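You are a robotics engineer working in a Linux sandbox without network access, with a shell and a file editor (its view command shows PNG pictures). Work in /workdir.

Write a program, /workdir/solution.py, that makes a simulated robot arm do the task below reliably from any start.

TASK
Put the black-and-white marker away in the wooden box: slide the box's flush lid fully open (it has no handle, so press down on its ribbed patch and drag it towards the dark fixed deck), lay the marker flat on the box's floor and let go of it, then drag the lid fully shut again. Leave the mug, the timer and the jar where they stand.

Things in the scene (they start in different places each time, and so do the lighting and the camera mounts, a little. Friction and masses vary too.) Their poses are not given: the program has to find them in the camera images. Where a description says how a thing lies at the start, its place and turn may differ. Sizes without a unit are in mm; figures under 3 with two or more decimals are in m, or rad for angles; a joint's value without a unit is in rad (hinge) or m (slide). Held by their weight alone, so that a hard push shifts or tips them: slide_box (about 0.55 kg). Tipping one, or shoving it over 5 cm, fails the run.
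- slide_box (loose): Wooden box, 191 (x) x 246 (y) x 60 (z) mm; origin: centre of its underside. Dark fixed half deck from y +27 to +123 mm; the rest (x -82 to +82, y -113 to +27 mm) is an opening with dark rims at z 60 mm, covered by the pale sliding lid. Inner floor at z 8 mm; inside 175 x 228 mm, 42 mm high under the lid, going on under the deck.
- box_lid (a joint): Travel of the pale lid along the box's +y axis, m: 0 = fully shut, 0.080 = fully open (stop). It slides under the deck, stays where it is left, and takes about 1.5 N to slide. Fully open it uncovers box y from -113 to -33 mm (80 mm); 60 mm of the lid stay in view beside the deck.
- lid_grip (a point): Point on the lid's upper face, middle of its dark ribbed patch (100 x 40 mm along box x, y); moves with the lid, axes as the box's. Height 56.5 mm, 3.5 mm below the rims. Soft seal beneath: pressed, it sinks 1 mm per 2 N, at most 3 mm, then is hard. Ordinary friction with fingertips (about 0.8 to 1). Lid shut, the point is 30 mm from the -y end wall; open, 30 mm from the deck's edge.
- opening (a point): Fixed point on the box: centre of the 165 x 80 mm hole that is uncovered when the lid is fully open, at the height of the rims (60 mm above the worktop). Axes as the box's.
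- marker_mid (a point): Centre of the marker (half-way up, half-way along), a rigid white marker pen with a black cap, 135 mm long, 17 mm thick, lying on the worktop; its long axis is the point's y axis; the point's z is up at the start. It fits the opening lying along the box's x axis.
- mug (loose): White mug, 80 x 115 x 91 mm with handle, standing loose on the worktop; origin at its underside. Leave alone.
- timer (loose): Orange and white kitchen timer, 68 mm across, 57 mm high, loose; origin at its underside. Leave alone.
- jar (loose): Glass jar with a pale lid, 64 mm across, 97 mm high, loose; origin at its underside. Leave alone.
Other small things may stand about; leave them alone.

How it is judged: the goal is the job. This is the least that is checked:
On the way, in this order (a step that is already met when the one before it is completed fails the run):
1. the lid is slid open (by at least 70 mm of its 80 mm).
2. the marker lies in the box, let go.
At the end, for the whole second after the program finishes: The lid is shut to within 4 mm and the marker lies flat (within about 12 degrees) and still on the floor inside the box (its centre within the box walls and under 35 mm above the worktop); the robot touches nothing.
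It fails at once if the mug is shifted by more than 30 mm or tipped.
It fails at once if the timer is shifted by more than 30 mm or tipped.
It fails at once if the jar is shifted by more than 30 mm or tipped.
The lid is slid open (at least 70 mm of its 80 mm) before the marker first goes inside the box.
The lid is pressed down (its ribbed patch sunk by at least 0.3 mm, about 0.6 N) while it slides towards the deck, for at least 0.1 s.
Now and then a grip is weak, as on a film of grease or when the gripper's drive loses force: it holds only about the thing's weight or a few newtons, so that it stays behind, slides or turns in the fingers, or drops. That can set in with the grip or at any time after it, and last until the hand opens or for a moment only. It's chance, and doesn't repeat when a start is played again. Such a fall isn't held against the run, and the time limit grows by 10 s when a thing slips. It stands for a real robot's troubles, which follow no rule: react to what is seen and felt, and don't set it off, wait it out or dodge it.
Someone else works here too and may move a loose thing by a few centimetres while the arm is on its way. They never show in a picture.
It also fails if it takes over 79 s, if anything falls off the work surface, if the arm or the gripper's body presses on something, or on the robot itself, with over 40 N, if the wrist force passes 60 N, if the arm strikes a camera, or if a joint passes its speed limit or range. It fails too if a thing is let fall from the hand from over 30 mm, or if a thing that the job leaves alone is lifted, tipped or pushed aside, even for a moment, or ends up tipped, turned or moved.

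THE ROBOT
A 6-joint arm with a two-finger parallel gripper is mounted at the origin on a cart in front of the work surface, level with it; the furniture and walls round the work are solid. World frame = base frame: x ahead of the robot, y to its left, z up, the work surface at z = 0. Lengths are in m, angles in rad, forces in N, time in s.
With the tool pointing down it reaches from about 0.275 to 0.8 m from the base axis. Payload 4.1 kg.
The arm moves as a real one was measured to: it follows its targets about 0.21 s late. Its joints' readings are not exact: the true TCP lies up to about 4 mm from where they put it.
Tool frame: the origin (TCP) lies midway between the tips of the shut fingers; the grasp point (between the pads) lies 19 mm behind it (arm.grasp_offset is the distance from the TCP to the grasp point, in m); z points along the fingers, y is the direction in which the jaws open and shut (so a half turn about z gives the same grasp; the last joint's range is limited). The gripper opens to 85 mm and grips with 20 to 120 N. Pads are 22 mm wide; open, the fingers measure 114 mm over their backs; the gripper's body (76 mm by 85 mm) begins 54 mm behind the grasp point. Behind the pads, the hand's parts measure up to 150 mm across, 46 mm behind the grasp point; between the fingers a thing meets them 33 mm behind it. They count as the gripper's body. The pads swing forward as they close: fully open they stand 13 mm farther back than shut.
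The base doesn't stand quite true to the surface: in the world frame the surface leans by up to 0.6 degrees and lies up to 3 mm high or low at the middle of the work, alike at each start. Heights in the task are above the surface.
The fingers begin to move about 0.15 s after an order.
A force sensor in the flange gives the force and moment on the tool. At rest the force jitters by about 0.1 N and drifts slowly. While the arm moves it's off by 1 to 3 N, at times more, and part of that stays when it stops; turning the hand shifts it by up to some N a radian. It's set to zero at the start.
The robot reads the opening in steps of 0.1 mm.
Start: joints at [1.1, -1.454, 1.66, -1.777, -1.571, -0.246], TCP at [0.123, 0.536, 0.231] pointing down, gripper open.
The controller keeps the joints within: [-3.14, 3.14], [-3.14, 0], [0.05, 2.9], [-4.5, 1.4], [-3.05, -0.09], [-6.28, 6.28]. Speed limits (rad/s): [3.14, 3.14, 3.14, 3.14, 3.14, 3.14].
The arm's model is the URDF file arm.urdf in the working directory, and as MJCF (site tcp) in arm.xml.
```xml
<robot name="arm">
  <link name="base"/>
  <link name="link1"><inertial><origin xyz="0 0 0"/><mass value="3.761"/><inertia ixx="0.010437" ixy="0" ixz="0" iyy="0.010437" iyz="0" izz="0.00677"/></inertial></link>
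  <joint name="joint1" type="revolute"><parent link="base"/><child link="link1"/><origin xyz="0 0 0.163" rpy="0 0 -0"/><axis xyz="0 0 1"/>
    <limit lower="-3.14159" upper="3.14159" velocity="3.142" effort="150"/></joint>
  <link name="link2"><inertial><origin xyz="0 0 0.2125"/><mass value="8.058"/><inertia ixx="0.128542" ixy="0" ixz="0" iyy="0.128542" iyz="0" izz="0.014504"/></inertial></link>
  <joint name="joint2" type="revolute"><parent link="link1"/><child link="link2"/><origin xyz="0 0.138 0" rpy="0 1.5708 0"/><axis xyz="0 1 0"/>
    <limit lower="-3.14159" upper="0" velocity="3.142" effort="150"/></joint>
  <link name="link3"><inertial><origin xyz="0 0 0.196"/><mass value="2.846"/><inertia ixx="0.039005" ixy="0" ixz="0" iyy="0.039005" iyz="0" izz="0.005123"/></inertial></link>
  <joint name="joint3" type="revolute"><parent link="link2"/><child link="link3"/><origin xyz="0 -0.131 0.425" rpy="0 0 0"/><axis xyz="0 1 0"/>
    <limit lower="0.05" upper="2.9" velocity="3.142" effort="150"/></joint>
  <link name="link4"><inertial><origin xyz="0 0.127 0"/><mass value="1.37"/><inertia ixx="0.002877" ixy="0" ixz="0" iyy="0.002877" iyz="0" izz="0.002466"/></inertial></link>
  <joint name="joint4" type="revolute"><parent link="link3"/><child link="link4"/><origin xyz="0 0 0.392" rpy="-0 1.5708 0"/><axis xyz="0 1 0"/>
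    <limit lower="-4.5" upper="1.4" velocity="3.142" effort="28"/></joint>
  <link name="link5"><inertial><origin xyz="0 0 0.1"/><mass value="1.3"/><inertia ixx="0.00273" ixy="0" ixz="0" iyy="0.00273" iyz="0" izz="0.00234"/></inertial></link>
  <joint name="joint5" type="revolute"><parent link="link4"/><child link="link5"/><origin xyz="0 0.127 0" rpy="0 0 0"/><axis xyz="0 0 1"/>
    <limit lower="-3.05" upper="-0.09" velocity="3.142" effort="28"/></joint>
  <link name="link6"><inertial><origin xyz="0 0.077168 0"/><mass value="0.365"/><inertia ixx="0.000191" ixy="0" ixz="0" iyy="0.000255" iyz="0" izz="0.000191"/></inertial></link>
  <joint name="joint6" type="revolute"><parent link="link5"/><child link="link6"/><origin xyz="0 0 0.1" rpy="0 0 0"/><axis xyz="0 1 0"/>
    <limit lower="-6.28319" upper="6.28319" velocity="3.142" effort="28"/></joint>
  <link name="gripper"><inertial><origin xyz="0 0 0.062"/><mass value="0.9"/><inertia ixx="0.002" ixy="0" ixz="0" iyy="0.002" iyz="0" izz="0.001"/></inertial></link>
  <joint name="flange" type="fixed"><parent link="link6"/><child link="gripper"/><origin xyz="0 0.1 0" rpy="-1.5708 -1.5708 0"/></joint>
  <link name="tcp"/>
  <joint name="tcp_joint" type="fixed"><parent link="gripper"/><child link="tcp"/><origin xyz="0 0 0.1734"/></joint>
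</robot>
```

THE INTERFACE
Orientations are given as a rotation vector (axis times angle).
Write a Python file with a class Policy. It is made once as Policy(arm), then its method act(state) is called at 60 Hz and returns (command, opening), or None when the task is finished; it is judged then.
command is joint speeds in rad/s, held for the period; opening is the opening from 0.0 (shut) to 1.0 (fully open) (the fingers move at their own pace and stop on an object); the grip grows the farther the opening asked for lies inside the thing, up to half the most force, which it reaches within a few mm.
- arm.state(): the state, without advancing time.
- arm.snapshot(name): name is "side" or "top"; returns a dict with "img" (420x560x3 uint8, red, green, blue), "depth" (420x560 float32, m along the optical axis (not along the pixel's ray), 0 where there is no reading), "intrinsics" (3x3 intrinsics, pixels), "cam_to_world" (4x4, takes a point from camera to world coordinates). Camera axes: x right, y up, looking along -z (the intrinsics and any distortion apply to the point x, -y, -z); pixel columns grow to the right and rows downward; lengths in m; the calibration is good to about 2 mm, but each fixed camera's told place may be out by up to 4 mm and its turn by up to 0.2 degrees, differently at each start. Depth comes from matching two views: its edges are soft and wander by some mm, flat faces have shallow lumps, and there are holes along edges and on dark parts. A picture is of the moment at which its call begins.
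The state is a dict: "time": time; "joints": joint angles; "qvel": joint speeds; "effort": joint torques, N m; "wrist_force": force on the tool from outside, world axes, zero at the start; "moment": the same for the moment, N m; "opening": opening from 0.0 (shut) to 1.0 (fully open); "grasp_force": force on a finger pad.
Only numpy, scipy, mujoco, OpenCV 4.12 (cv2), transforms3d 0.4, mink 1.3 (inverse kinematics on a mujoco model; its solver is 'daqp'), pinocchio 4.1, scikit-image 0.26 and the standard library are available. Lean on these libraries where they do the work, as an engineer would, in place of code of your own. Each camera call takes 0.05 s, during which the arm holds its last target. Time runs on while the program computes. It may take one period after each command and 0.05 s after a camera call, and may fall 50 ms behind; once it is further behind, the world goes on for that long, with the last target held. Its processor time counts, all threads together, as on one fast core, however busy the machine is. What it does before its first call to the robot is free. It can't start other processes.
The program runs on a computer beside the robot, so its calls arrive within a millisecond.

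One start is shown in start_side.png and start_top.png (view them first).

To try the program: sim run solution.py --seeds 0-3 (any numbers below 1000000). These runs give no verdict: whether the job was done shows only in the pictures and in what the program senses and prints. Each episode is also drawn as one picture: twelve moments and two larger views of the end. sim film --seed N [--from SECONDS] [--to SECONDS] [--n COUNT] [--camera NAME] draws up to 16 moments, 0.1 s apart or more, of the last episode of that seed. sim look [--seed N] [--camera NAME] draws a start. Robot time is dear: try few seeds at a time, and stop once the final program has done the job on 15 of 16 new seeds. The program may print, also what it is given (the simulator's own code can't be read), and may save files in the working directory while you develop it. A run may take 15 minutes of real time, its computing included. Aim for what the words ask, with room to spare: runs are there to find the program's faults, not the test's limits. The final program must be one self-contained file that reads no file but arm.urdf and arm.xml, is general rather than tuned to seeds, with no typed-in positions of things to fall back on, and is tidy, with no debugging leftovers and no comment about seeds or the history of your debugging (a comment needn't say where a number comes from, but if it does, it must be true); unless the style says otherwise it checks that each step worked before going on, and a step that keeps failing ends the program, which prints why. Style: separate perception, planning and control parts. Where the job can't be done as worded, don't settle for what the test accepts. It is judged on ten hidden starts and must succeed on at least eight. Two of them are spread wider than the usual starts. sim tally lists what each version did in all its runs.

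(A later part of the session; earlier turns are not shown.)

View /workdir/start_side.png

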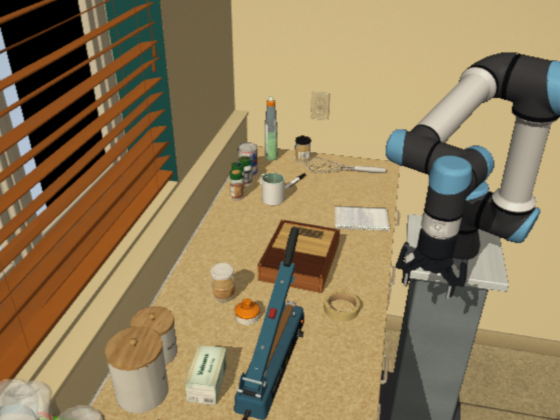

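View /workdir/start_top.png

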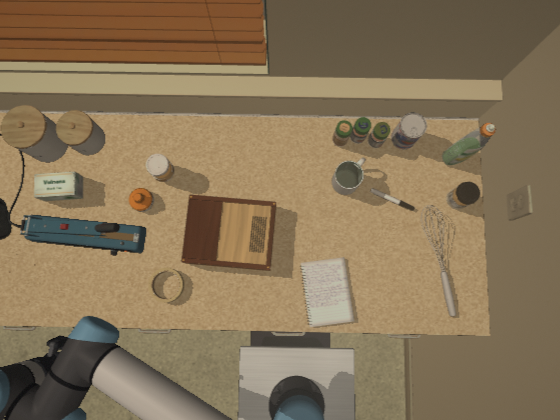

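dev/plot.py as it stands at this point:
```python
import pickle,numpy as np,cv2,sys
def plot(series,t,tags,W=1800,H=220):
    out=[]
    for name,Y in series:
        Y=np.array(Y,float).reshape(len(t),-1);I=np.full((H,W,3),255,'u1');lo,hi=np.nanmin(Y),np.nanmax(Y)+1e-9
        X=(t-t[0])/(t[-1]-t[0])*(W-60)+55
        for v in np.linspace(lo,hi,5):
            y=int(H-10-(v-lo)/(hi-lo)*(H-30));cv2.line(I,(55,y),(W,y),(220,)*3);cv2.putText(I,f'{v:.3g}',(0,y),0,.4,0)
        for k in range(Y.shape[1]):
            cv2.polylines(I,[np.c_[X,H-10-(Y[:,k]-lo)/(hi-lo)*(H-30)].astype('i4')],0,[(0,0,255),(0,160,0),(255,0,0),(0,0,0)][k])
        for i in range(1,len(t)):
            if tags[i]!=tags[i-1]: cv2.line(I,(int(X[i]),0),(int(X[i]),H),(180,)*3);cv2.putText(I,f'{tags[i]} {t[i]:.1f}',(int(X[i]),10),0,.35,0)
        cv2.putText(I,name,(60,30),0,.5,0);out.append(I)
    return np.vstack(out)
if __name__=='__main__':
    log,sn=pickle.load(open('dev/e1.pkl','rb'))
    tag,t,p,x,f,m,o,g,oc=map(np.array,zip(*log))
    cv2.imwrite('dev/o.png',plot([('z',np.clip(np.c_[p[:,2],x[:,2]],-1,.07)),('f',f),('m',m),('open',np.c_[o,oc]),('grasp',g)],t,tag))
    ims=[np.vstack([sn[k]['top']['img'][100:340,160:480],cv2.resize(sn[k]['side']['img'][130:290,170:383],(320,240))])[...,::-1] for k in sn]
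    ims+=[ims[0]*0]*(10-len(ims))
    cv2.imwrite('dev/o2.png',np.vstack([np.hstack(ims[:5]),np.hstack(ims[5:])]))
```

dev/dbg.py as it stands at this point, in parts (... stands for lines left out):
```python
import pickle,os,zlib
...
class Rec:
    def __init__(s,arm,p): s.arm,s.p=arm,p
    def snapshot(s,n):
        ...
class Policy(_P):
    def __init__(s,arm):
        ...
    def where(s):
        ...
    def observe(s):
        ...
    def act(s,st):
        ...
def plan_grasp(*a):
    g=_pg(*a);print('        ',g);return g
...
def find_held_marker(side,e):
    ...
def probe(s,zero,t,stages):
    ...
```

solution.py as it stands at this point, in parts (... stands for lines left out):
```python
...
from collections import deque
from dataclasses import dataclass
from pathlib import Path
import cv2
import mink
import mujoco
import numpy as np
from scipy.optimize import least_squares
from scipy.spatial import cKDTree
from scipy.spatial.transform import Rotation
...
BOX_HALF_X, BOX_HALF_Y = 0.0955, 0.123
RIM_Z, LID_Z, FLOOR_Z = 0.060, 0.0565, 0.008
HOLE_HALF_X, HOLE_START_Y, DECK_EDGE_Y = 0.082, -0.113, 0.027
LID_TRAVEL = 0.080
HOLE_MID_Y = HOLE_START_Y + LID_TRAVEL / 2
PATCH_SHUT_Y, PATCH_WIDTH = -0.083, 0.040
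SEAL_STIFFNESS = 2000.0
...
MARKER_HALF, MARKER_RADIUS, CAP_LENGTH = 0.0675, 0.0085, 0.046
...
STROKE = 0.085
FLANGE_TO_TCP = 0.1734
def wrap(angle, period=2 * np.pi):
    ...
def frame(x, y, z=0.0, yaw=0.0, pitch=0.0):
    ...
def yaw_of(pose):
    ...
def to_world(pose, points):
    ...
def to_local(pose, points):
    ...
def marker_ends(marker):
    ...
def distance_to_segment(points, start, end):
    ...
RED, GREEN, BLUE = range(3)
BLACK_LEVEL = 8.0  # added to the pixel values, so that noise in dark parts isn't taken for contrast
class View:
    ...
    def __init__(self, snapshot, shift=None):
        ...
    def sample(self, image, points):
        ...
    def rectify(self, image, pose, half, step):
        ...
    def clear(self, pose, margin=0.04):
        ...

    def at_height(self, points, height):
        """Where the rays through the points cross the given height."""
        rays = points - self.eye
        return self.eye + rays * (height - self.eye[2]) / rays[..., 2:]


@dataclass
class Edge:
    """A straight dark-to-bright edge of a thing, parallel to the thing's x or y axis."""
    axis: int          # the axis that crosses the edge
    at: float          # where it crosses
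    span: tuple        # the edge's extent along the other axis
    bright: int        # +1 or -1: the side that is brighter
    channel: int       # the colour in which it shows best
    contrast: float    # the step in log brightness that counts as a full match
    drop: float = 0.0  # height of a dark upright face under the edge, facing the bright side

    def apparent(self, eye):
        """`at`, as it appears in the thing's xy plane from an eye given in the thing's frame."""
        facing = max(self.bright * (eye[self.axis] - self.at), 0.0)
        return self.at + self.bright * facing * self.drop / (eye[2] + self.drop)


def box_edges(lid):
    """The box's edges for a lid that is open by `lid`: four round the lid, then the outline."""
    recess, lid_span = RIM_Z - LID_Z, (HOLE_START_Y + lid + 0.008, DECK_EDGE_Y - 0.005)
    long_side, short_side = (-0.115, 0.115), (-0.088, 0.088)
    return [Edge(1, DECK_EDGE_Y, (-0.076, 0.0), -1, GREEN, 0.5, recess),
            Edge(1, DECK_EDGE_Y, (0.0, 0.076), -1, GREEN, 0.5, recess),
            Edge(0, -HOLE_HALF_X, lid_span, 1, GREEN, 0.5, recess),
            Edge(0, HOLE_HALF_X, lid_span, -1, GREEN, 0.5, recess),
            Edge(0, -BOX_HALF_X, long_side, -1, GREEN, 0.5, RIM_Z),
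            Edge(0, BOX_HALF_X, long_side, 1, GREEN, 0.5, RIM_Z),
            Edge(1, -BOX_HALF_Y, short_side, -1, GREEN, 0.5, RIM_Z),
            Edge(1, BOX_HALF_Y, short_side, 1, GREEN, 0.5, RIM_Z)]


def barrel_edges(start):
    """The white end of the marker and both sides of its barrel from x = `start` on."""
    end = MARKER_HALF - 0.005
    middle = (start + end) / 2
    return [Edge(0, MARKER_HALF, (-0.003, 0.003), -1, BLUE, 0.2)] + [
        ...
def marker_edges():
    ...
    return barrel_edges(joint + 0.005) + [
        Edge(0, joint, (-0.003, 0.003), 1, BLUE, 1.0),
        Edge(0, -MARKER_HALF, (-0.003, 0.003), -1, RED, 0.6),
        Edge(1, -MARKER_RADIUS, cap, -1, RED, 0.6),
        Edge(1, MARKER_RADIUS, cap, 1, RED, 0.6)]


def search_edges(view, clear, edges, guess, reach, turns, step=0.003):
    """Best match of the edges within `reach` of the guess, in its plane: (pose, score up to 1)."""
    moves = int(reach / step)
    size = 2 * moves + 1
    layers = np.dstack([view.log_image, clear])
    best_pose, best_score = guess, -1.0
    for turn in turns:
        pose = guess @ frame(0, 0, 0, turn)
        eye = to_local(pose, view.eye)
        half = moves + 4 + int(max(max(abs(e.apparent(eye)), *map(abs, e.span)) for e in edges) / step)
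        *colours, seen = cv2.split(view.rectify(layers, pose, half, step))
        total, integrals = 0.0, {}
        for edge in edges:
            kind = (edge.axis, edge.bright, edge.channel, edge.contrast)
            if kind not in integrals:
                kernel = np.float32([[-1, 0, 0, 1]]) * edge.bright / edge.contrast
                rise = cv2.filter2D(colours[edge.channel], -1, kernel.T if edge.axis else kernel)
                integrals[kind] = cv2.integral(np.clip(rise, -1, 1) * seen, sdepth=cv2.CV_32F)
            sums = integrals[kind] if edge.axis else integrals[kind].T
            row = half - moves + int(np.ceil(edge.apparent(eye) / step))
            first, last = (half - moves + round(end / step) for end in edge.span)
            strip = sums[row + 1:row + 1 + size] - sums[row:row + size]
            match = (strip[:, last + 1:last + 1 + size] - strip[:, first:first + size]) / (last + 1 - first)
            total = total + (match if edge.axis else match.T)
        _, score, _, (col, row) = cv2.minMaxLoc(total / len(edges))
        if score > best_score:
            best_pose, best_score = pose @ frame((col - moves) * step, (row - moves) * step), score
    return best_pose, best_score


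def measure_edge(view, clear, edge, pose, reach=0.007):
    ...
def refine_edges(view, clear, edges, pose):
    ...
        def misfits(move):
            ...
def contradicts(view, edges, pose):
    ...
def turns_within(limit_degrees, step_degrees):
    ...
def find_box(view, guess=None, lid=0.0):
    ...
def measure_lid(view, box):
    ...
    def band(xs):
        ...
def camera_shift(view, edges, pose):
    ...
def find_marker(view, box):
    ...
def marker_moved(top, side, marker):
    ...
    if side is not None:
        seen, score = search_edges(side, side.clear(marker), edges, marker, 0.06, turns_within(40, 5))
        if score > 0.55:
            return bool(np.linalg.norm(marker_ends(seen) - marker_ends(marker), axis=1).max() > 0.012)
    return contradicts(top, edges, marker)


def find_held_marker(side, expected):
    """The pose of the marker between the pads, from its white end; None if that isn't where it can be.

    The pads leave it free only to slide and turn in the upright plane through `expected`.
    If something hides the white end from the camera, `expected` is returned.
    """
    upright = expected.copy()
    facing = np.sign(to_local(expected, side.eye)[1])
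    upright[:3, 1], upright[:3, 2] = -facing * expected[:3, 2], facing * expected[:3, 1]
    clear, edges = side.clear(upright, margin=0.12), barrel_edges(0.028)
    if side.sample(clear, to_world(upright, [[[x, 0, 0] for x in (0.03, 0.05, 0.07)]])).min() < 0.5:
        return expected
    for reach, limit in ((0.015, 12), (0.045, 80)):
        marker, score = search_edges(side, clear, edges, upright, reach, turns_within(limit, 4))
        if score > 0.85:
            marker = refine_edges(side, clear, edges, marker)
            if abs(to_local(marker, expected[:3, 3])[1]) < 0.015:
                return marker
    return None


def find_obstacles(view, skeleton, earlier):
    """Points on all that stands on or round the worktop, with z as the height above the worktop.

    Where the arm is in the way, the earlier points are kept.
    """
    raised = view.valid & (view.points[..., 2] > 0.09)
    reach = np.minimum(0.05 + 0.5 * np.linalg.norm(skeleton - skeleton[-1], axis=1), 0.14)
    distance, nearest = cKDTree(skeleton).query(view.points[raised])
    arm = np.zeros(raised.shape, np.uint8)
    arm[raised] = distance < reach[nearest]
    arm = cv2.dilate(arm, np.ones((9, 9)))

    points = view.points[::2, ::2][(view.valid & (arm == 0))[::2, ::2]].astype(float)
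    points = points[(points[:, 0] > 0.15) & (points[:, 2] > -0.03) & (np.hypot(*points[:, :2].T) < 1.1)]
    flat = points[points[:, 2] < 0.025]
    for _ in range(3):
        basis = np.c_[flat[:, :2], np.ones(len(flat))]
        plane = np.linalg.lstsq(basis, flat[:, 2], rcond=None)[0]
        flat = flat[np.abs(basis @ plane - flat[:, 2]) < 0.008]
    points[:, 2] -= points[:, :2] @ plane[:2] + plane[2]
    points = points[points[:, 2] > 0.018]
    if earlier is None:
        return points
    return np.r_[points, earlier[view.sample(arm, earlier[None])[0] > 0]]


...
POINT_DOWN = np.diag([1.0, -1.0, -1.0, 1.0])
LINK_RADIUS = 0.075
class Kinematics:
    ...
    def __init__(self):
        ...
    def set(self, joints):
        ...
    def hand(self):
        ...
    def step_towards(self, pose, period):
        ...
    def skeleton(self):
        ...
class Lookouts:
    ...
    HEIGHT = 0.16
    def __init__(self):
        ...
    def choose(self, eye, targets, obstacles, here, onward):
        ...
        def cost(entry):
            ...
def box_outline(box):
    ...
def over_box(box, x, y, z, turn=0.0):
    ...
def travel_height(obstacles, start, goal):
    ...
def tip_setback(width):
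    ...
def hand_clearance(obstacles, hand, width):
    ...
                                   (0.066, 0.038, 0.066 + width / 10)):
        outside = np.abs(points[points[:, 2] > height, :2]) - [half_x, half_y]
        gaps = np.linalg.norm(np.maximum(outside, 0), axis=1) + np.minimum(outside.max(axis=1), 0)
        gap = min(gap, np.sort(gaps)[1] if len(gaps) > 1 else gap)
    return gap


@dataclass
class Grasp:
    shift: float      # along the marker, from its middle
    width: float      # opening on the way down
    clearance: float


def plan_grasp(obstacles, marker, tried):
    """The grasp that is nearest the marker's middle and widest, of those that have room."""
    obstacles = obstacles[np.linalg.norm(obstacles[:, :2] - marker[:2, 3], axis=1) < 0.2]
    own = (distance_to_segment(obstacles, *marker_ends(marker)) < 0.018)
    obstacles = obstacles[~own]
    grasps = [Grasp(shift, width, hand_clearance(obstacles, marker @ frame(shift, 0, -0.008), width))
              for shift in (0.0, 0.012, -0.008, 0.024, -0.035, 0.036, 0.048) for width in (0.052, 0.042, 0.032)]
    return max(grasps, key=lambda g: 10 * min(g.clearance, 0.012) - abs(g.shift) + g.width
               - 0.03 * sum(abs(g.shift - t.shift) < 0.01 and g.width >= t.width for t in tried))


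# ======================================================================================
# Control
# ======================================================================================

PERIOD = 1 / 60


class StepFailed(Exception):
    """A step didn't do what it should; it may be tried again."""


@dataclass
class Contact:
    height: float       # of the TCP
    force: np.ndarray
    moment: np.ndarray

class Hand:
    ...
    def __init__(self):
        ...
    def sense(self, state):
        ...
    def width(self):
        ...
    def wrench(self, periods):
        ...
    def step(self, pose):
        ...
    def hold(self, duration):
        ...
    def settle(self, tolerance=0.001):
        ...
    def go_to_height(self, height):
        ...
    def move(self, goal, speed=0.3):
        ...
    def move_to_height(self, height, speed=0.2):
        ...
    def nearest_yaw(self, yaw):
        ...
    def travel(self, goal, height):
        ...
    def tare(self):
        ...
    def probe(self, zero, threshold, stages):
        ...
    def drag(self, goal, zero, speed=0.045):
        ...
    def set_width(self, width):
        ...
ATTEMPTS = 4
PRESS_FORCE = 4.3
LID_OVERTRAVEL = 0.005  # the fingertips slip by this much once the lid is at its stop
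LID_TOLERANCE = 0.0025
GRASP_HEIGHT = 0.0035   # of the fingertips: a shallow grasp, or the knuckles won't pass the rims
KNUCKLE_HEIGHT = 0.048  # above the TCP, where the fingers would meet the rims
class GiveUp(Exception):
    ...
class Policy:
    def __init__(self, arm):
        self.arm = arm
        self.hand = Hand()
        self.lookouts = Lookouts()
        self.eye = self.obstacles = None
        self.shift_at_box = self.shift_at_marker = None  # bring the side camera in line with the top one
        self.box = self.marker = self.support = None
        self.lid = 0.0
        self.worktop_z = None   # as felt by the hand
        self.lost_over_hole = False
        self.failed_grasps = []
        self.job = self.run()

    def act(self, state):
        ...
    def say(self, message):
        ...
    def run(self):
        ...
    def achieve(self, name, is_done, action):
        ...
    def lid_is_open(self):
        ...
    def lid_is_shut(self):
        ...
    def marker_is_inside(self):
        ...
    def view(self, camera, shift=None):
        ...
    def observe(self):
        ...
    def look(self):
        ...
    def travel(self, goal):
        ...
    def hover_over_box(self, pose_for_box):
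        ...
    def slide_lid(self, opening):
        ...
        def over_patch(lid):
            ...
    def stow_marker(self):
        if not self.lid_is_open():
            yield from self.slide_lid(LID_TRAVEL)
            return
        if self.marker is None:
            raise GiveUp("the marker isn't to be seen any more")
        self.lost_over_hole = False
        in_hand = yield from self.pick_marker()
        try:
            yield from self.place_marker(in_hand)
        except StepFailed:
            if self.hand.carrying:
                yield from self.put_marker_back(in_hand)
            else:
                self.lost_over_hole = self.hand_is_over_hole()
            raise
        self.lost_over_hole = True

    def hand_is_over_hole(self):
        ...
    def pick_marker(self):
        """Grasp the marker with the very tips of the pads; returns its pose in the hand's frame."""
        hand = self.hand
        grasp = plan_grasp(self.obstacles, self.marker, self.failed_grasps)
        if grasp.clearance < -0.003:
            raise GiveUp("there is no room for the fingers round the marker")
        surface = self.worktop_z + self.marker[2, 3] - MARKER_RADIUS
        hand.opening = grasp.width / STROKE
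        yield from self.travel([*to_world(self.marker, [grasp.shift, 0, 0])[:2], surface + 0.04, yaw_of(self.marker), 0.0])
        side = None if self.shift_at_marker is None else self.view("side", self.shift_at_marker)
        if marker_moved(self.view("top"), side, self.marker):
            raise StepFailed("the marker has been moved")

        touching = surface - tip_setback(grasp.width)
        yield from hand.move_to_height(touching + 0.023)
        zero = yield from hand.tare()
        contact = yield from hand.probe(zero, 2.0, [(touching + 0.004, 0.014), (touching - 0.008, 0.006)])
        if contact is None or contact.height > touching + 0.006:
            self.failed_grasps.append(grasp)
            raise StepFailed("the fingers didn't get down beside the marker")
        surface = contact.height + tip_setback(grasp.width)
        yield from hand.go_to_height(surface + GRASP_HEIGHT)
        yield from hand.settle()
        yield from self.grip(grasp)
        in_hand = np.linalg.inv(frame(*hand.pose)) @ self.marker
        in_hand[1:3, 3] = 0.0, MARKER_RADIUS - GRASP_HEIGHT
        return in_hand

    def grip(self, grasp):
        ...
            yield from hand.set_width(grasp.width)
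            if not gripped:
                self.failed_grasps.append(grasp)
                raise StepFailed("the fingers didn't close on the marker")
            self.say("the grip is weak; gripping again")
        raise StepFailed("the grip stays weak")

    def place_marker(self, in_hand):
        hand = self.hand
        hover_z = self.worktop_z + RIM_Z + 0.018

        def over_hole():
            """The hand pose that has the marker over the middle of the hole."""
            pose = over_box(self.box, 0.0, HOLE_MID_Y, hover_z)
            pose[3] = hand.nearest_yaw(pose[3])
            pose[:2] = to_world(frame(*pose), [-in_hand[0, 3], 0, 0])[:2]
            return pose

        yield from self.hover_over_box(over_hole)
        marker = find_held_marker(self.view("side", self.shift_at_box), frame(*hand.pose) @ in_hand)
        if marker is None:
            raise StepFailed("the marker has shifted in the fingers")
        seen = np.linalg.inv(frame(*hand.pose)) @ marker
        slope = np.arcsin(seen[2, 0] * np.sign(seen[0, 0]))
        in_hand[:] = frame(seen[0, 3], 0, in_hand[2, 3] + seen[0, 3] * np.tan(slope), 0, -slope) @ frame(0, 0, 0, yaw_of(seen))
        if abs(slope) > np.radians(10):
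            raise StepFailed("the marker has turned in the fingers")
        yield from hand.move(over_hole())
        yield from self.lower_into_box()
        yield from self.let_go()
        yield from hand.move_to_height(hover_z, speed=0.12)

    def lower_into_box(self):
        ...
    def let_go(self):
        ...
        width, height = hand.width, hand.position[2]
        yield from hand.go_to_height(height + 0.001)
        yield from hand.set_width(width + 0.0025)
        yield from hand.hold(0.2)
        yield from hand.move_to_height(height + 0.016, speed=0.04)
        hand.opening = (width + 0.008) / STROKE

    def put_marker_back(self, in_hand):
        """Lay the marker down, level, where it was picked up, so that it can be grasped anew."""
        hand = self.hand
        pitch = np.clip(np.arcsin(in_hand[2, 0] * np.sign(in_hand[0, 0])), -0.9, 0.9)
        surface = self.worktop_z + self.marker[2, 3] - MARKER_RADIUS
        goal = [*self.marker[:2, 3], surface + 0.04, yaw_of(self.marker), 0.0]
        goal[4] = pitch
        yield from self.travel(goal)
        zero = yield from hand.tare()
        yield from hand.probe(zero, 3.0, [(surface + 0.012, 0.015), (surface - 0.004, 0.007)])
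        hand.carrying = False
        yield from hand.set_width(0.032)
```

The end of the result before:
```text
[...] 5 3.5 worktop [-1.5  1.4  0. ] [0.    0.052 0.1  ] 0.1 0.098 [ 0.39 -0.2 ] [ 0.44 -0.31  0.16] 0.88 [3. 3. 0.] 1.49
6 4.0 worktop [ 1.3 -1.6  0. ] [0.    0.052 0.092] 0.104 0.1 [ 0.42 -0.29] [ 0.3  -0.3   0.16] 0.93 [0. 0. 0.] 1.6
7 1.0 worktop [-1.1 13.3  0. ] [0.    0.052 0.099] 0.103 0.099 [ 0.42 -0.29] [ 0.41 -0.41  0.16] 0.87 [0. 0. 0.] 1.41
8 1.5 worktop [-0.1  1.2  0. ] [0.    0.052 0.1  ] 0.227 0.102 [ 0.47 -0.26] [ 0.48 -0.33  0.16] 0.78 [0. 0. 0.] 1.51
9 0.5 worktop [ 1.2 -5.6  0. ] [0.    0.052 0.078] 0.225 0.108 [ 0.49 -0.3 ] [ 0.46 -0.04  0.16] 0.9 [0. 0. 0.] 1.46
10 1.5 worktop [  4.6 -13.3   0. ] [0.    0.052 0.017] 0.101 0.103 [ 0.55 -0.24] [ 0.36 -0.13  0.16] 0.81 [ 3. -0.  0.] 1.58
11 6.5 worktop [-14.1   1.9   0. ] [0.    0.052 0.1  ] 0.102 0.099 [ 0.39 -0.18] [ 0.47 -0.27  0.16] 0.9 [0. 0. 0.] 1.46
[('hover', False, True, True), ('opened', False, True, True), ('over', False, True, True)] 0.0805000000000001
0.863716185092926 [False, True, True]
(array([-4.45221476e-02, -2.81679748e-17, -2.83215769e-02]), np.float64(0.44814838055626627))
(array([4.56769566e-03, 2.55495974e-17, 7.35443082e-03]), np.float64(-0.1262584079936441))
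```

```bash
cd /workdir; cat > dev/t4.py <<'E'
import sys,pickle,time;sys.path.insert(0,'.')
from solution import *
log,sn=pickle.load(open('dev/e1.pkl','rb'))
v=View(sn['start']['top']);b=find_box(v);sh=camera_shift(View(sn['start']['side']),box_edges(0)[:4],b)
e=sn['over']['T']@frame(0,0,.005,np.pi);side=View(sn['over']['side'],sh)
up=e.copy();f=np.sign(to_local(e,side.eye)[1]);up[:3,1],up[:3,2]=-f*e[:3,2],f*e[:3,1]
I=side.rectify(side.image,up,400,.0003)[...,::-1].clip(0,255).astype('u1').copy();cv2.line(I,(400-225,400),(400+225,400),(0,0,255))
cv2.imwrite('dev/o.png',np.hstack([I,cv2.resize(sn['over']['side']['img'][170:250,220:300,::-1],(801,801),interpolation=0)]))
E
python dev/t4.py
```

View /workdir/dev/o.png

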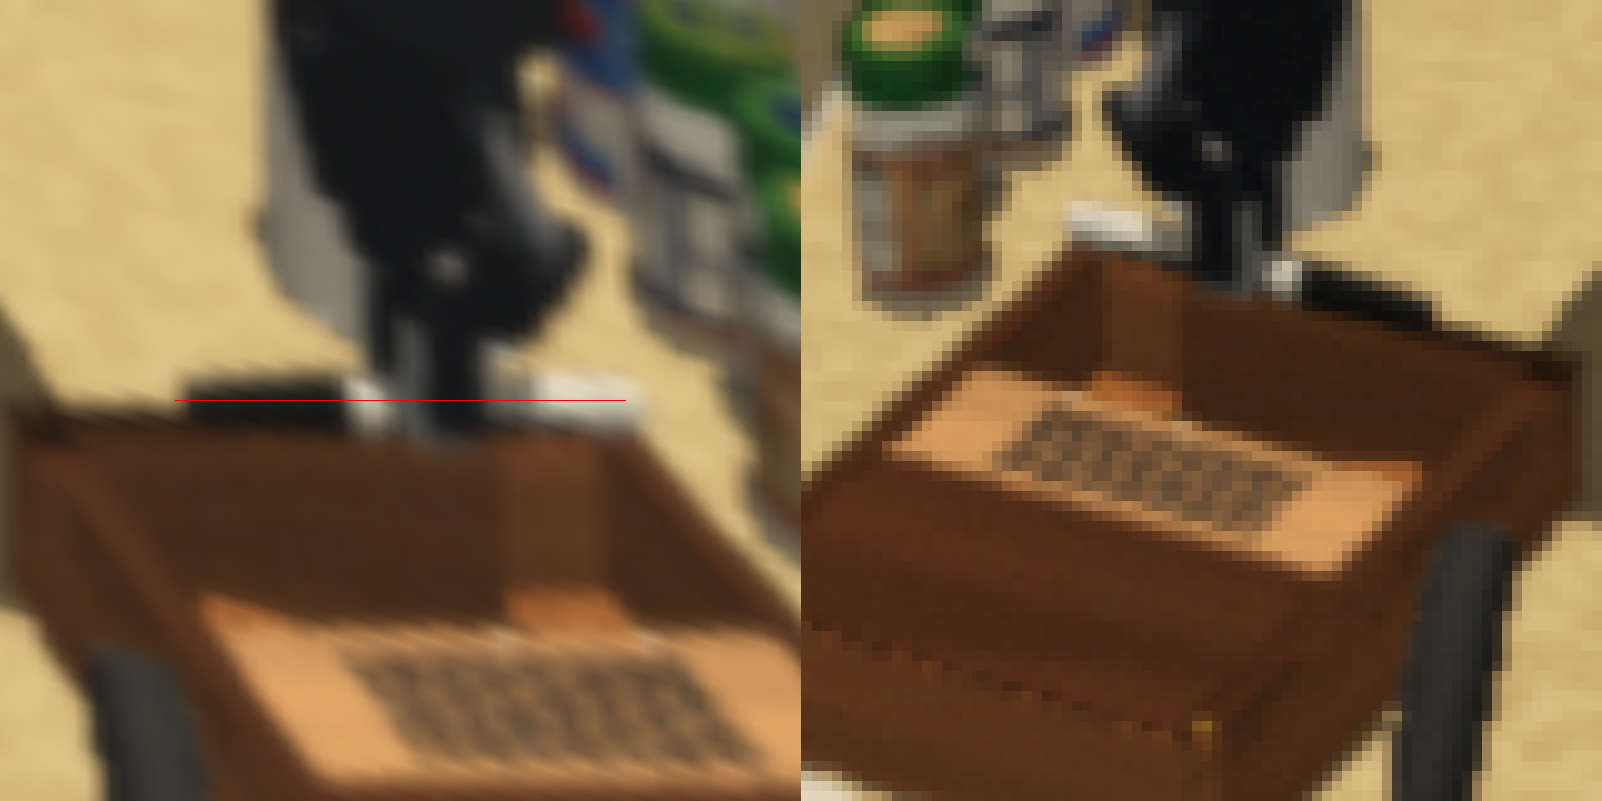

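```bash
cd /workdir; cat > dev/ed.py <<'E'
s=open('/workdir/solution.py').read()
def rep(a,b):
    global s
    assert s.count(a)==1,(s.count(a),a)
    s=s.replace(a,b)
def cut(a,b,new):
    global s
    i=s.index(a);j=s.index(b,i) if b else len(s)
    s=s[:i]+new+s[j:]
def save(): open('/workdir/solution.py','w').write(s)
E
python - <<'E'
exec(open('dev/ed.py').read())
rep('''def search_edges(view, clear, edges, guess, reach, turns, step=0.003):
    """Best match of the edges within `reach` of the guess, in its plane: (pose, score up to 1)."""
''','''def search_edges(view, clear, edges, guess, reach, turns, step=0.003, reach_across=None):
    """Best match of the edges within `reach` of the guess, in its plane: (pose, score up to 1)."""
''')
rep('''        _, score, _, (col, row) = cv2.minMaxLoc(total / len(edges))
        if score > best_score:
            best_pose, best_score = pose @ frame((col - moves) * step, (row - moves) * step), score
''','''        _, score, _, (col, row) = cv2.minMaxLoc(total[moves - rows:moves + rows + 1] / len(edges))
        if score > best_score:
            best_pose, best_score = pose @ frame((col - moves) * step, (row - rows) * step), score
''')
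rep('''    size = 2 * moves + 1
''','''    size, rows = 2 * moves + 1, int((reach_across or reach) / step)
''')
cut('def find_held_marker','def find_obstacles','''@dataclass
class Hold:
    """How the marker lies between the pads, which leave it free only to slide and to turn."""
    direction: float    # +1 or -1: the side of the hand's x axis that the white end is on
    offset: float       # of the marker's middle from the pads, towards the white end
    slope: float = 0.0  # by which the white end points up


def find_hold(side, pads, expected):
    """The hold, from where the white end is seen; None if it isn't where it can be.

    `pads` is the hand's pose at the point where the pads touch the marker. If something
    hides the white end from the camera, the expected hold is returned.
    """
    along, facing = expected.direction * pads[:3, 0], np.sign(to_local(pads, side.eye)[1]) * pads[:3, 1]
    upright = pads.copy()
    upright[:3, :3] = np.c_[along, np.cross(facing, along), facing]
    clear, edges = side.clear(upright, margin=0.12), barrel_edges(0.032)
    if side.sample(clear, to_world(upright, [[[expected.offset + x, 0, 0] for x in (0.03, 0.05, 0.07)]])).min() < 0.5:
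        return expected
    for guess, reach, limit in ((upright @ frame(expected.offset, 0), 0.016, 4), (upright, 0.06, 88)):
        marker, score = search_edges(side, clear, edges, guess, reach, turns_within(limit, 4), reach_across=0.007)
        if score > 0.75:
            tip = marker_ends(refine_edges(side, clear, edges, marker))[1] - pads[:3, 3]
            length = np.linalg.norm(tip)
            return Hold(expected.direction, length - MARKER_HALF, np.arctan2(tip[2], tip @ along))
    return None


''')
rep('''        in_hand = yield from self.pick_marker()
        try:
            yield from self.place_marker(in_hand)
''','''        yield from self.pick_marker()
        try:
            yield from self.place_marker()
''')
rep("self.put_marker_back(in_hand)","self.put_marker_back()")
rep("; returns its pose in the hand's frame.",".")
cut("        in_hand = np.linalg.inv(frame(*hand.pose)) @ self.marker","    def grip(",'''        self.hold = Hold(np.sign(np.cos(hand.pose[3] - yaw_of(self.marker))), -grasp.shift)

''')
rep("def place_marker(self, in_hand)","def place_marker(self)")
rep("hover_z = self.worktop_z + RIM_Z + 0.018","hover_z = self.worktop_z + RIM_Z + 0.014")
rep("[-in_hand[0, 3], 0, 0]","[-self.hold.direction * self.hold.offset, 0, 0]")
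cut("        marker = find_held_marker","        yield from hand.move(over_hole())",'''        pads = frame(*hand.pose) @ frame(0, 0, MARKER_RADIUS - GRASP_HEIGHT)
        hold = find_hold(self.view("side", self.shift_at_box), pads, self.hold)
        if hold is None:
            raise StepFailed("the marker has shifted in the fingers")
        self.hold = hold
        if abs(hold.slope) > np.radians(13):
            raise StepFailed("the marker has turned in the fingers")
''')
rep("def put_marker_back(self, in_hand)","def put_marker_back(self)")
rep("pitch = np.clip(np.arcsin(in_hand[2, 0] * np.sign(in_hand[0, 0])), -0.9, 0.9)","pitch = np.clip(self.hold.direction * self.hold.slope, -0.9, 0.9)")
rep('''        goal = [*self.marker[:2, 3], surface + 0.04, yaw_of(self.marker), 0.0]
        goal[4] = pitch
        yield from self.travel(goal)
''','''        yield from self.travel([*self.marker[:2, 3], surface + 0.04, yaw_of(self.marker), pitch])
''')
rep("self.box = self.marker = self.support = None","self.box = self.marker = self.support = self.hold = None")
save()
s=open('dev/dbg.py').read()
cut("_fh=","_pr=",'''_fh=find_hold
def find_hold(side,p,e):
    m=_fh(side,p,e);print('         held',m and (m.direction,round(m.offset*1000,1),round(np.degrees(m.slope),1),'hidden' if m is e else ''));return m
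''')
s=s.replace("print('        ',g)","print('         grasp',np.round(list(vars(g).values()),3))")
open('dev/dbg.py','w').write(s)
E
sim run dev/dbg.py --seeds 1-4
```

```text
seed 1: ran (38.46 s, 1.89 s of it while the program computed)
  peaks (forces smoothed over 0.04 s; joint_speed as a share of its limit): {'wrist_N': 8.21, 'joint_speed': 0.7}
  printed:
      0.0 s:    box [597.0, 195.0, 15.5] lid 4.0 marker [579.5, -282.0, -47.7] worktop hand [0.12 0.54 0.23] shift [-3.7  9.6  0. ]
    /workdir/dev/runs/d7c2df9b.pkl
             contact z 55.2 end 38.5 F [-0.2  1.   2.3] M [ 0.24 -0.01  0.  ]
     12.3 s:    box [596.7, 195.0, 15.3] lid 79.5 marker [579.5, -282.0, -47.7] worktop hand [ 0.48 -0.33  0.16]
     12.3 s: open the lid: done
             grasp [-0.008  0.032  0.008]
             contact z -2.2 end -8.8 F [0.3 0.3 2.2] M [ 0.13 -0.14 -0.01]
             held (np.float64(-1.0), np.float64(10.4), np.float64(-1.0), '')
             contact z 11.8 end 3.3 F [ 1.  -0.4  4.2] M [-0.05 -0.25 -0.  ]
     28.0 s:    box [596.9, 195.0, 15.5] lid 79.5 marker [616.5, 129.2, 12.8] floor hand [ 0.58 -0.05  0.16] inbox [  1. -69. -44.]
     28.0 s: lay the marker in the box: done
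             contact z 55.6 end 46.3 F [0.2 0.9 2.3] M [0.23 0.01 0.01]
     36.8 s:    box [597.0, 195.0, 15.6] lid -0.5 marker None None hand [ 0.58 -0.05  0.16]
     36.8 s: shut the lid: done
     36.8 s: done: the marker is in the box and the lid is shut
seed 2: ran (40.76 s, 2.06 s of it while the program computed)
  peaks (forces smoothed over 0.04 s; joint_speed as a share of its limit): {'wrist_N': 10.69, 'joint_speed': 0.68}; upsets: ['marker was moved 19 mm at 12.3 s']
  printed:
      0.0 s:    box [603.2, 123.1, -14.1] lid 2.5 marker [482.7, -222.6, -69.9] worktop hand [0.12 0.54 0.23] shift [ -2.  -11.3   0. ]
    /workdir/dev/runs/f344872c.pkl
             contact z 55.1 end 38.5 F [-0.3  1.1  2.2] M [0.19 0.09 0.  ]
     11.3 s:    box [603.3, 123.1, -14.1] lid 80.5 marker [482.7, -222.6, -69.9] worktop hand [ 0.33 -0.19  0.16]
     11.3 s: open the lid: done
             grasp [0.    0.052 0.021]
     13.2 s: lay the marker in the box: the marker has been moved
     14.9 s:    box [603.3, 123.1, -14.1] lid 80.5 marker [499.4, -231.5, -69.9] worktop hand [ 0.51 -0.36  0.16]
     14.9 s: lay the marker in the box: not done yet
             grasp [0.    0.052 0.038]
             contact z -4.5 end -11.8 F [1.6 0.8 4.2] M [ 0.32 -0.36 -0.03]
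             held (np.float64(-1.0), np.float64(5.2), np.float64(-1.1), '')
             contact z 11.7 end 3.2 F [ 1.2 -0.1  3.7] M [ 0.03 -0.3   0.01]
     30.3 s:    box [603.3, 123.1, -14.1] lid 80.5 marker [584.0, 54.0, -15.5] floor hand [ 0.57 -0.1   0.16] inbox [ -2. -72. -44.]
     30.3 s: lay the marker in the box: done
             contact z 55.5 end 46.2 F [-0.5  0.8  2.1] M [0.19 0.11 0.  ]
     39.1 s:    box [603.2, 123.1, -14.1] lid 0.5 marker None None hand [ 0.57 -0.1   0.16]
     39.1 s: shut the lid: done
     39.1 s: done: the marker is in the box and the lid is shut
seed 3: ran (26.8 s, 1.17 s of it while the program computed)
  peaks (forces smoothed over 0.04 s; joint_speed as a share of its limit): {'wrist_N': 12.36, 'joint_speed': 0.68}; upsets: ['marker was moved 25 mm at 2.7 s']
  printed:
      0.0 s:    box [595.6, -2.7, 2.8] lid 0.0 marker [449.9, -228.1, -90.6] worktop hand [0.12 0.54 0.23] shift [-0.4  7.8  0. ]
    /workdir/dev/runs/d530e747.pkl
             contact z 54.5 end 38.5 F [0.5 0.5 2.3] M [ 0.18 -0.04 -0.  ]
     11.6 s:    box [595.7, -2.7, 2.9] lid 80.0 marker [436.6, -207.5, -90.5] worktop hand [ 0.51 -0.36  0.16]
     11.6 s: open the lid: done
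             grasp [0.    0.052 0.064]
             contact z -4.0 end -12.4 F [0.4 1.2 3.7] M [ 0.3  -0.2  -0.02]
             held (np.float64(-1.0), np.float64(-56.2), np.float64(-55.4), '')
     23.4 s: lay the marker in the box: the arm didn't reach its target
     25.2 s:    box [592.1, -5.8, 1.2] lid 80.5 marker None None hand [ 0.41 -0.35  0.16]
     25.2 s: lay the marker in the box: not done yet
     25.2 s: giving up: the marker isn't to be seen any more
seed 4: ran (36.09 s, 1.56 s of it while the program computed)
  peaks (forces smoothed over 0.04 s; joint_speed as a share of its limit): {'wrist_N': 13.46, 'joint_speed': 0.7}
  printed:
      0.0 s:    box [585.5, -1.0, -14.6] lid 4.5 marker [481.1, -182.4, 28.7] worktop hand [0.12 0.54 0.23] shift [-5.8 -5.4  0. ]
    /workdir/dev/runs/3e9ad6f4.pkl
             contact z 54.8 end 38.5 F [0.3 0.4 2. ] M [0.17 0.04 0.  ]
     11.1 s:    box [585.4, -0.9, -14.7] lid 80.0 marker [481.3, -182.5, 28.8] worktop hand [ 0.56 -0.26  0.16]
     11.1 s: open the lid: done
             grasp [-0.035  0.052  0.032]
             contact z -4.1 end -12.2 F [-1.   1.8  5.7] M [0.6  0.25 0.03]
             held (np.float64(1.0), np.float64(36.6), np.float64(1.6), '')
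             contact z 11.4 end 2.8 F [-1.1  0.4  4.5] M [ 0.02  0.35 -0.01]
     25.8 s:    box [585.4, -0.9, -14.7] lid 80.0 marker [565.4, -71.4, -14.9] floor hand [ 0.51 -0.18  0.16] inbox [ -2. -73. -44.]
     25.8 s: lay the marker in the box: done
             contact z 54.8 end 45.8 F [-0.3  0.7  2. ] M [0.25 0.09 0.  ]
     34.4 s:    box [585.5, -1.0, -14.6] lid 0.5 marker None None hand [ 0.51 -0.18  0.16]
     34.4 s: shut the lid: done
     34.4 s: done: the marker is in the box and the lid is shut
seed 1 drawn, picture: /workdir/pics/film_18_1.png
seed 2 drawn, picture: /workdir/pics/film_18_2.png
seed 3 drawn, picture: /workdir/pics/film_18_3.png
seed 4 drawn, picture: /workdir/pics/film_18_4.png
4 run
```

```bash
cd /workdir; cat > dev/show.py <<'E'
import sys,pickle;sys.path[:0]=['dev','.']
import numpy as np,cv2
from plot import plot
def load(h):
    f=open(f'dev/runs/{h}.pkl','rb');L=[];S=[]
    while 1:
        try:a,b=pickle.load(f)
        except EOFError:break
        L+=a;S+=b
    return L,S
if __name__=='__main__':
    L,S=load(sys.argv[1]);t0,t1=map(float,sys.argv[2:4])
    L=[l for l in L if t0<=l[1]<=t1];S=[s for s in S if t0<=s[1]<=t1]
    tag,t,p,x,f,m,o,g,oc=map(np.array,zip(*L))
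    A=plot([('z',np.c_[p[:,2],x[:,2]]),('f',f),('m',m),('open',np.c_[o,oc]*85),('grasp',g)],t,tag,H=150)
    ims=[]
    for s in S[:8]:
        I=s[3]['img'][...,::-1];I=cv2.resize(I[100:325,200:470] if s[0]=='top' else I[140:270,200:356],(450,375)).copy();cv2.putText(I,f'{s[1]:.1f} {s[2]}',(5,20),0,.6,(255,255,255));ims.append(I)
    ims+=[np.zeros((375,450,3),'u1')]*(-len(ims)%4)
    cv2.imwrite('dev/o.png',np.vstack([A]+[np.hstack(ims[i:i+4]) for i in range(0,len(ims),4)]))
E
python dev/show.py d530e747 11 27; sim film --seed 3 --from 16 --to 24 --n 16
```

View /workdir/dev/o.png

View /workdir/pics/film_18_3.png

```text
picture: /workdir/pics/part_0_3.png
```

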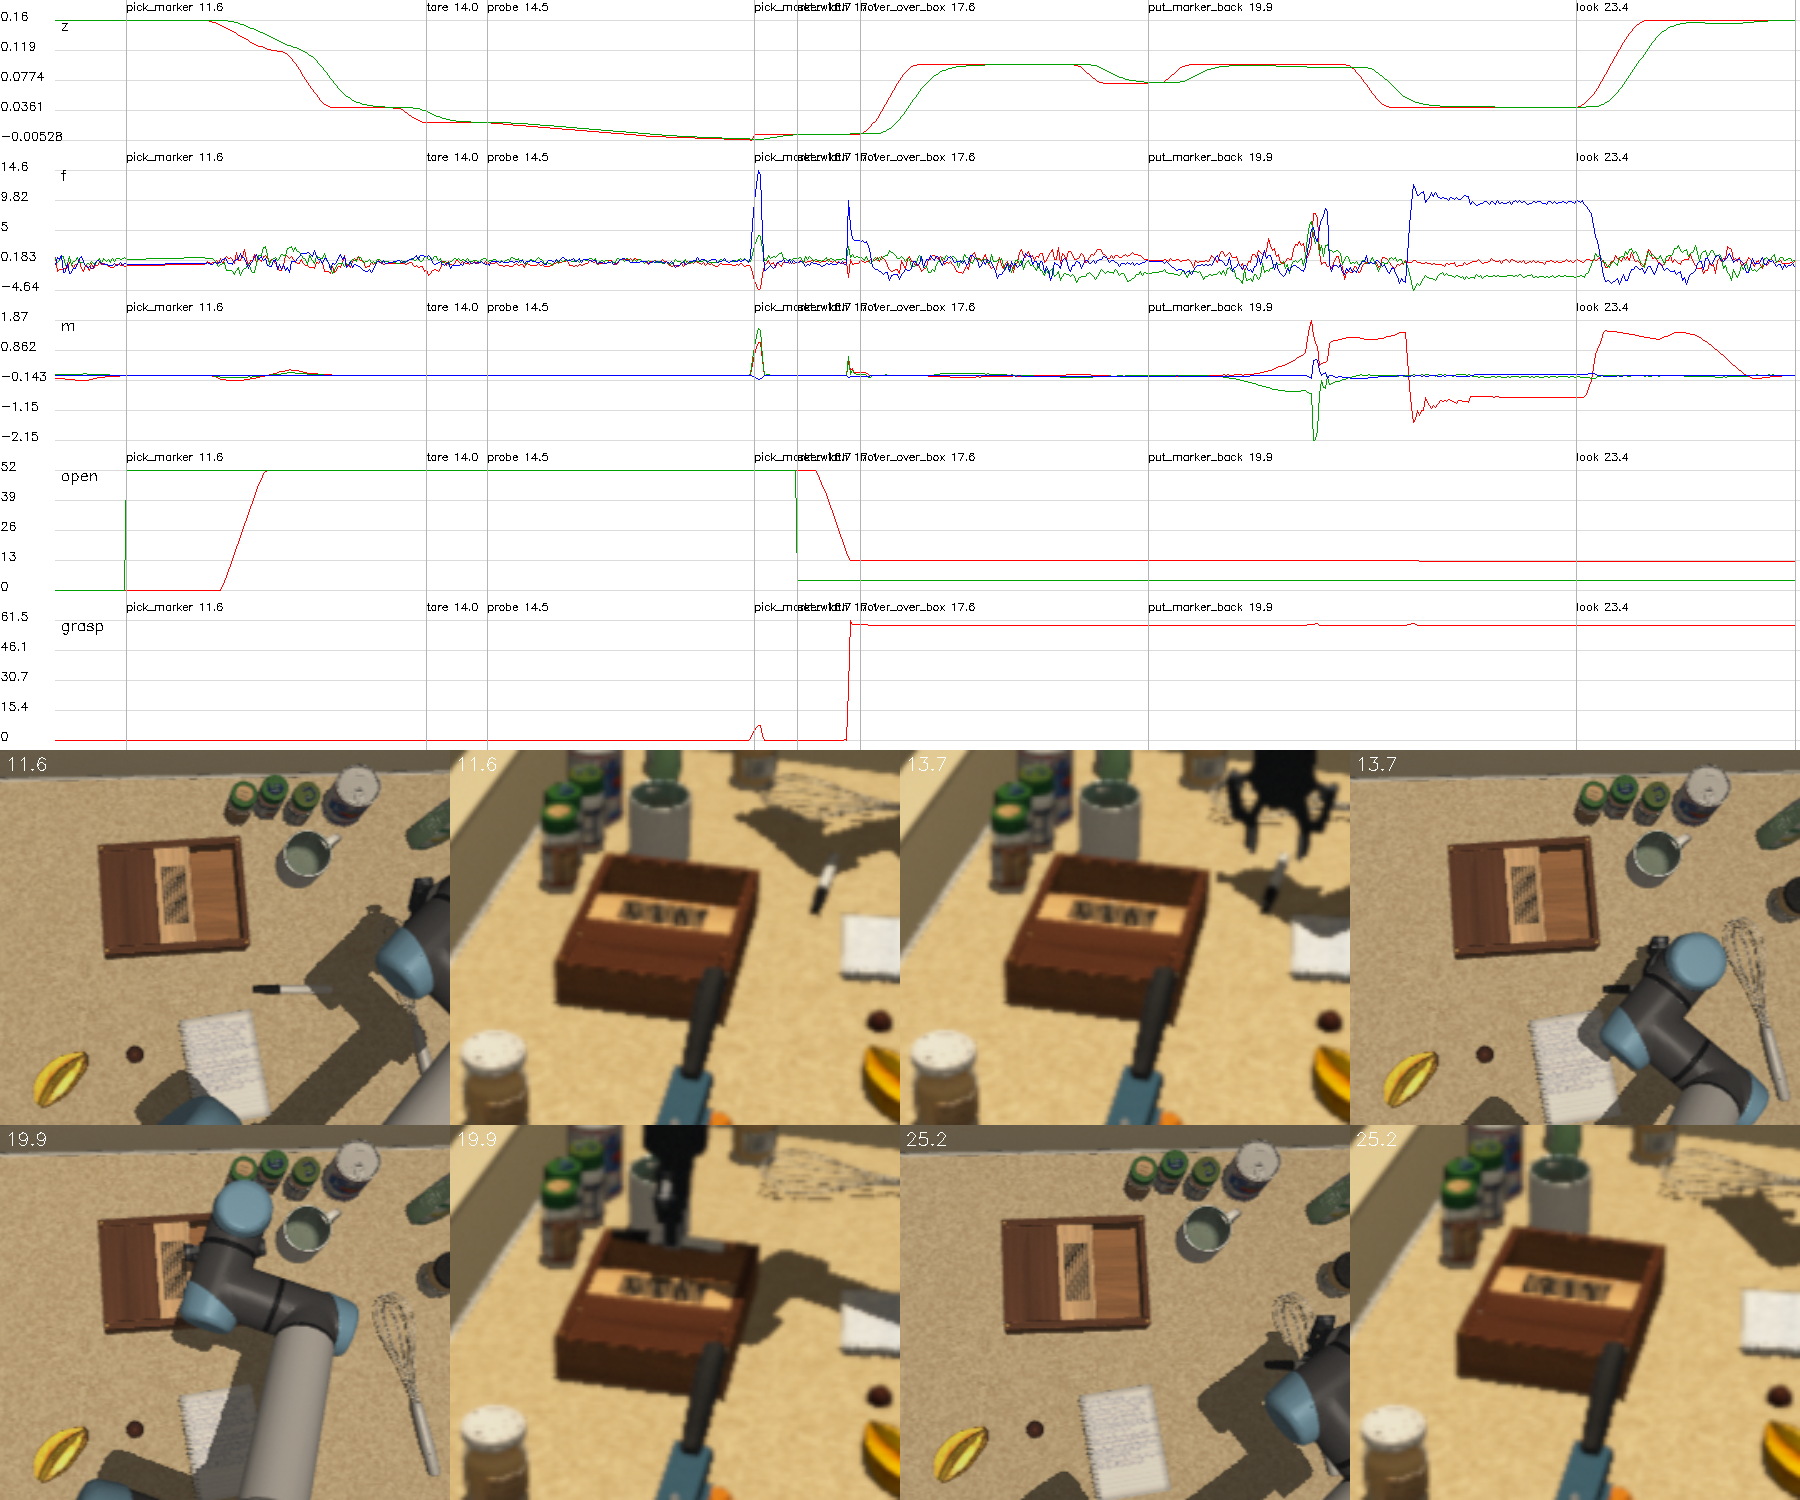

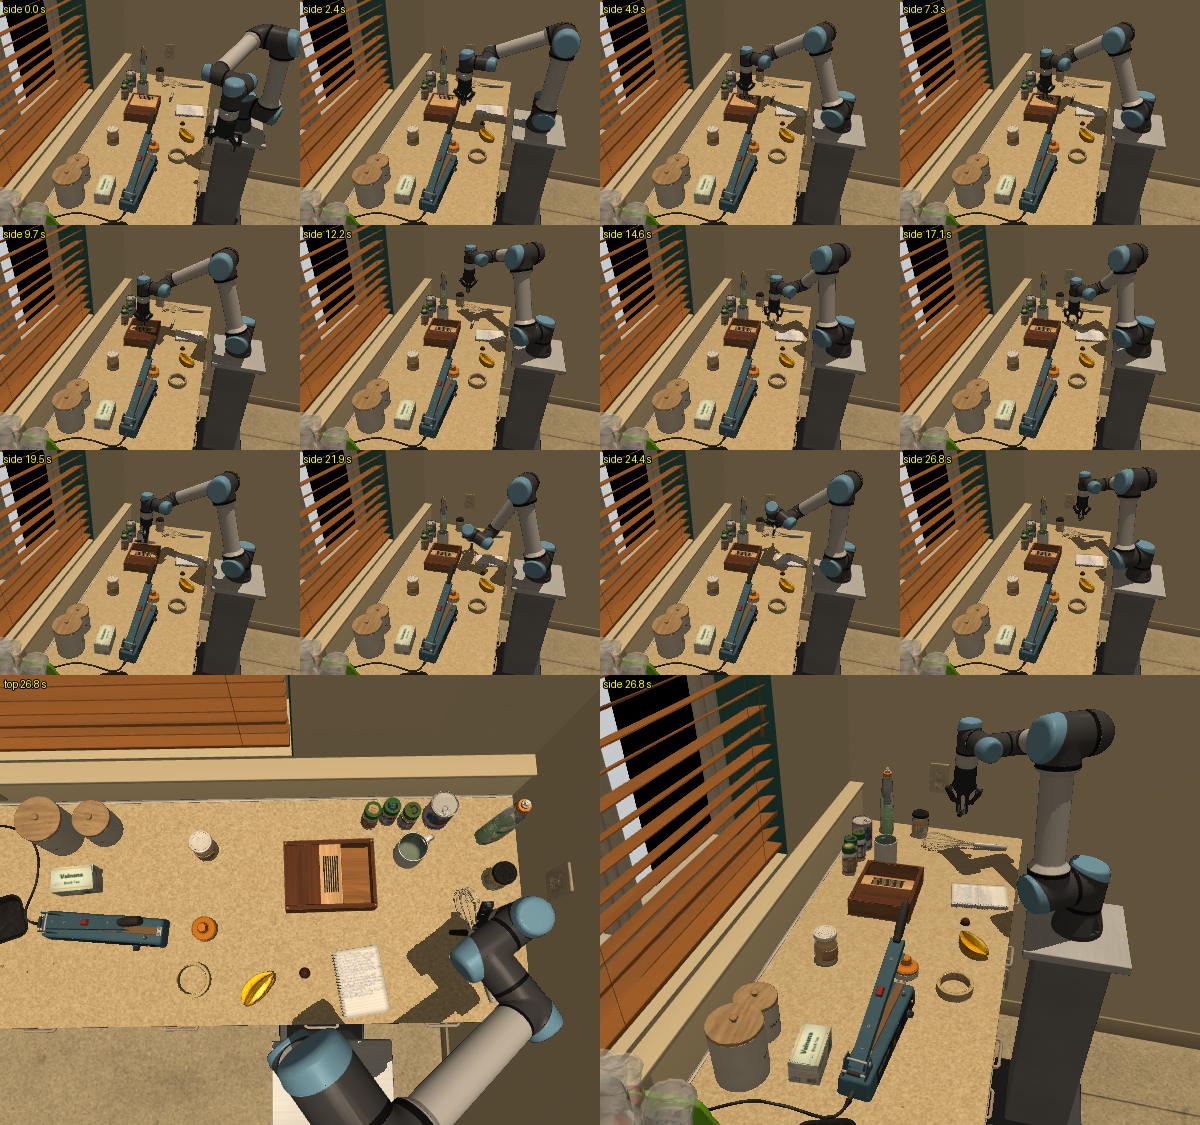

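```bash
cd /workdir; cat > dev/t5.py <<'E'
import sys;sys.path[:0]=['dev','.']
from show import *
from solution import *
K=Kinematics();out=[]
for h in sys.argv[1:]:
    L,S=load(h);o=None;b=None
    tops=[s for i,s in enumerate(S[:-1]) if s[0]=='top' and S[i+1][0]=='side' and abs(s[4][2]-.16)<.01 or i==0][:2]
    for s in tops:
        v=View(s[3]);K.set(s[5]);o=find_obstacles(v,K.skeleton(),o)
    I=cv2.resize(s[3]['img'][...,::-1],None,fx=3,fy=3)
    for p in o:
        u=v.projection@np.r_[p[:2],0,1];u=u[:2]/u[2]*3
        cv2.circle(I,(int(u[0]),int(u[1])),2,(255,0,0) if p[2]<.035 else (0,255,0) if p[2]<.11 else (0,0,255),-1)
    out.append(I[300:1000,600:1500])
cv2.imwrite('dev/o.png',np.hstack(out))
E
python dev/t5.py 3e9ad6f4 f344872c
```

View /workdir/dev/o.png

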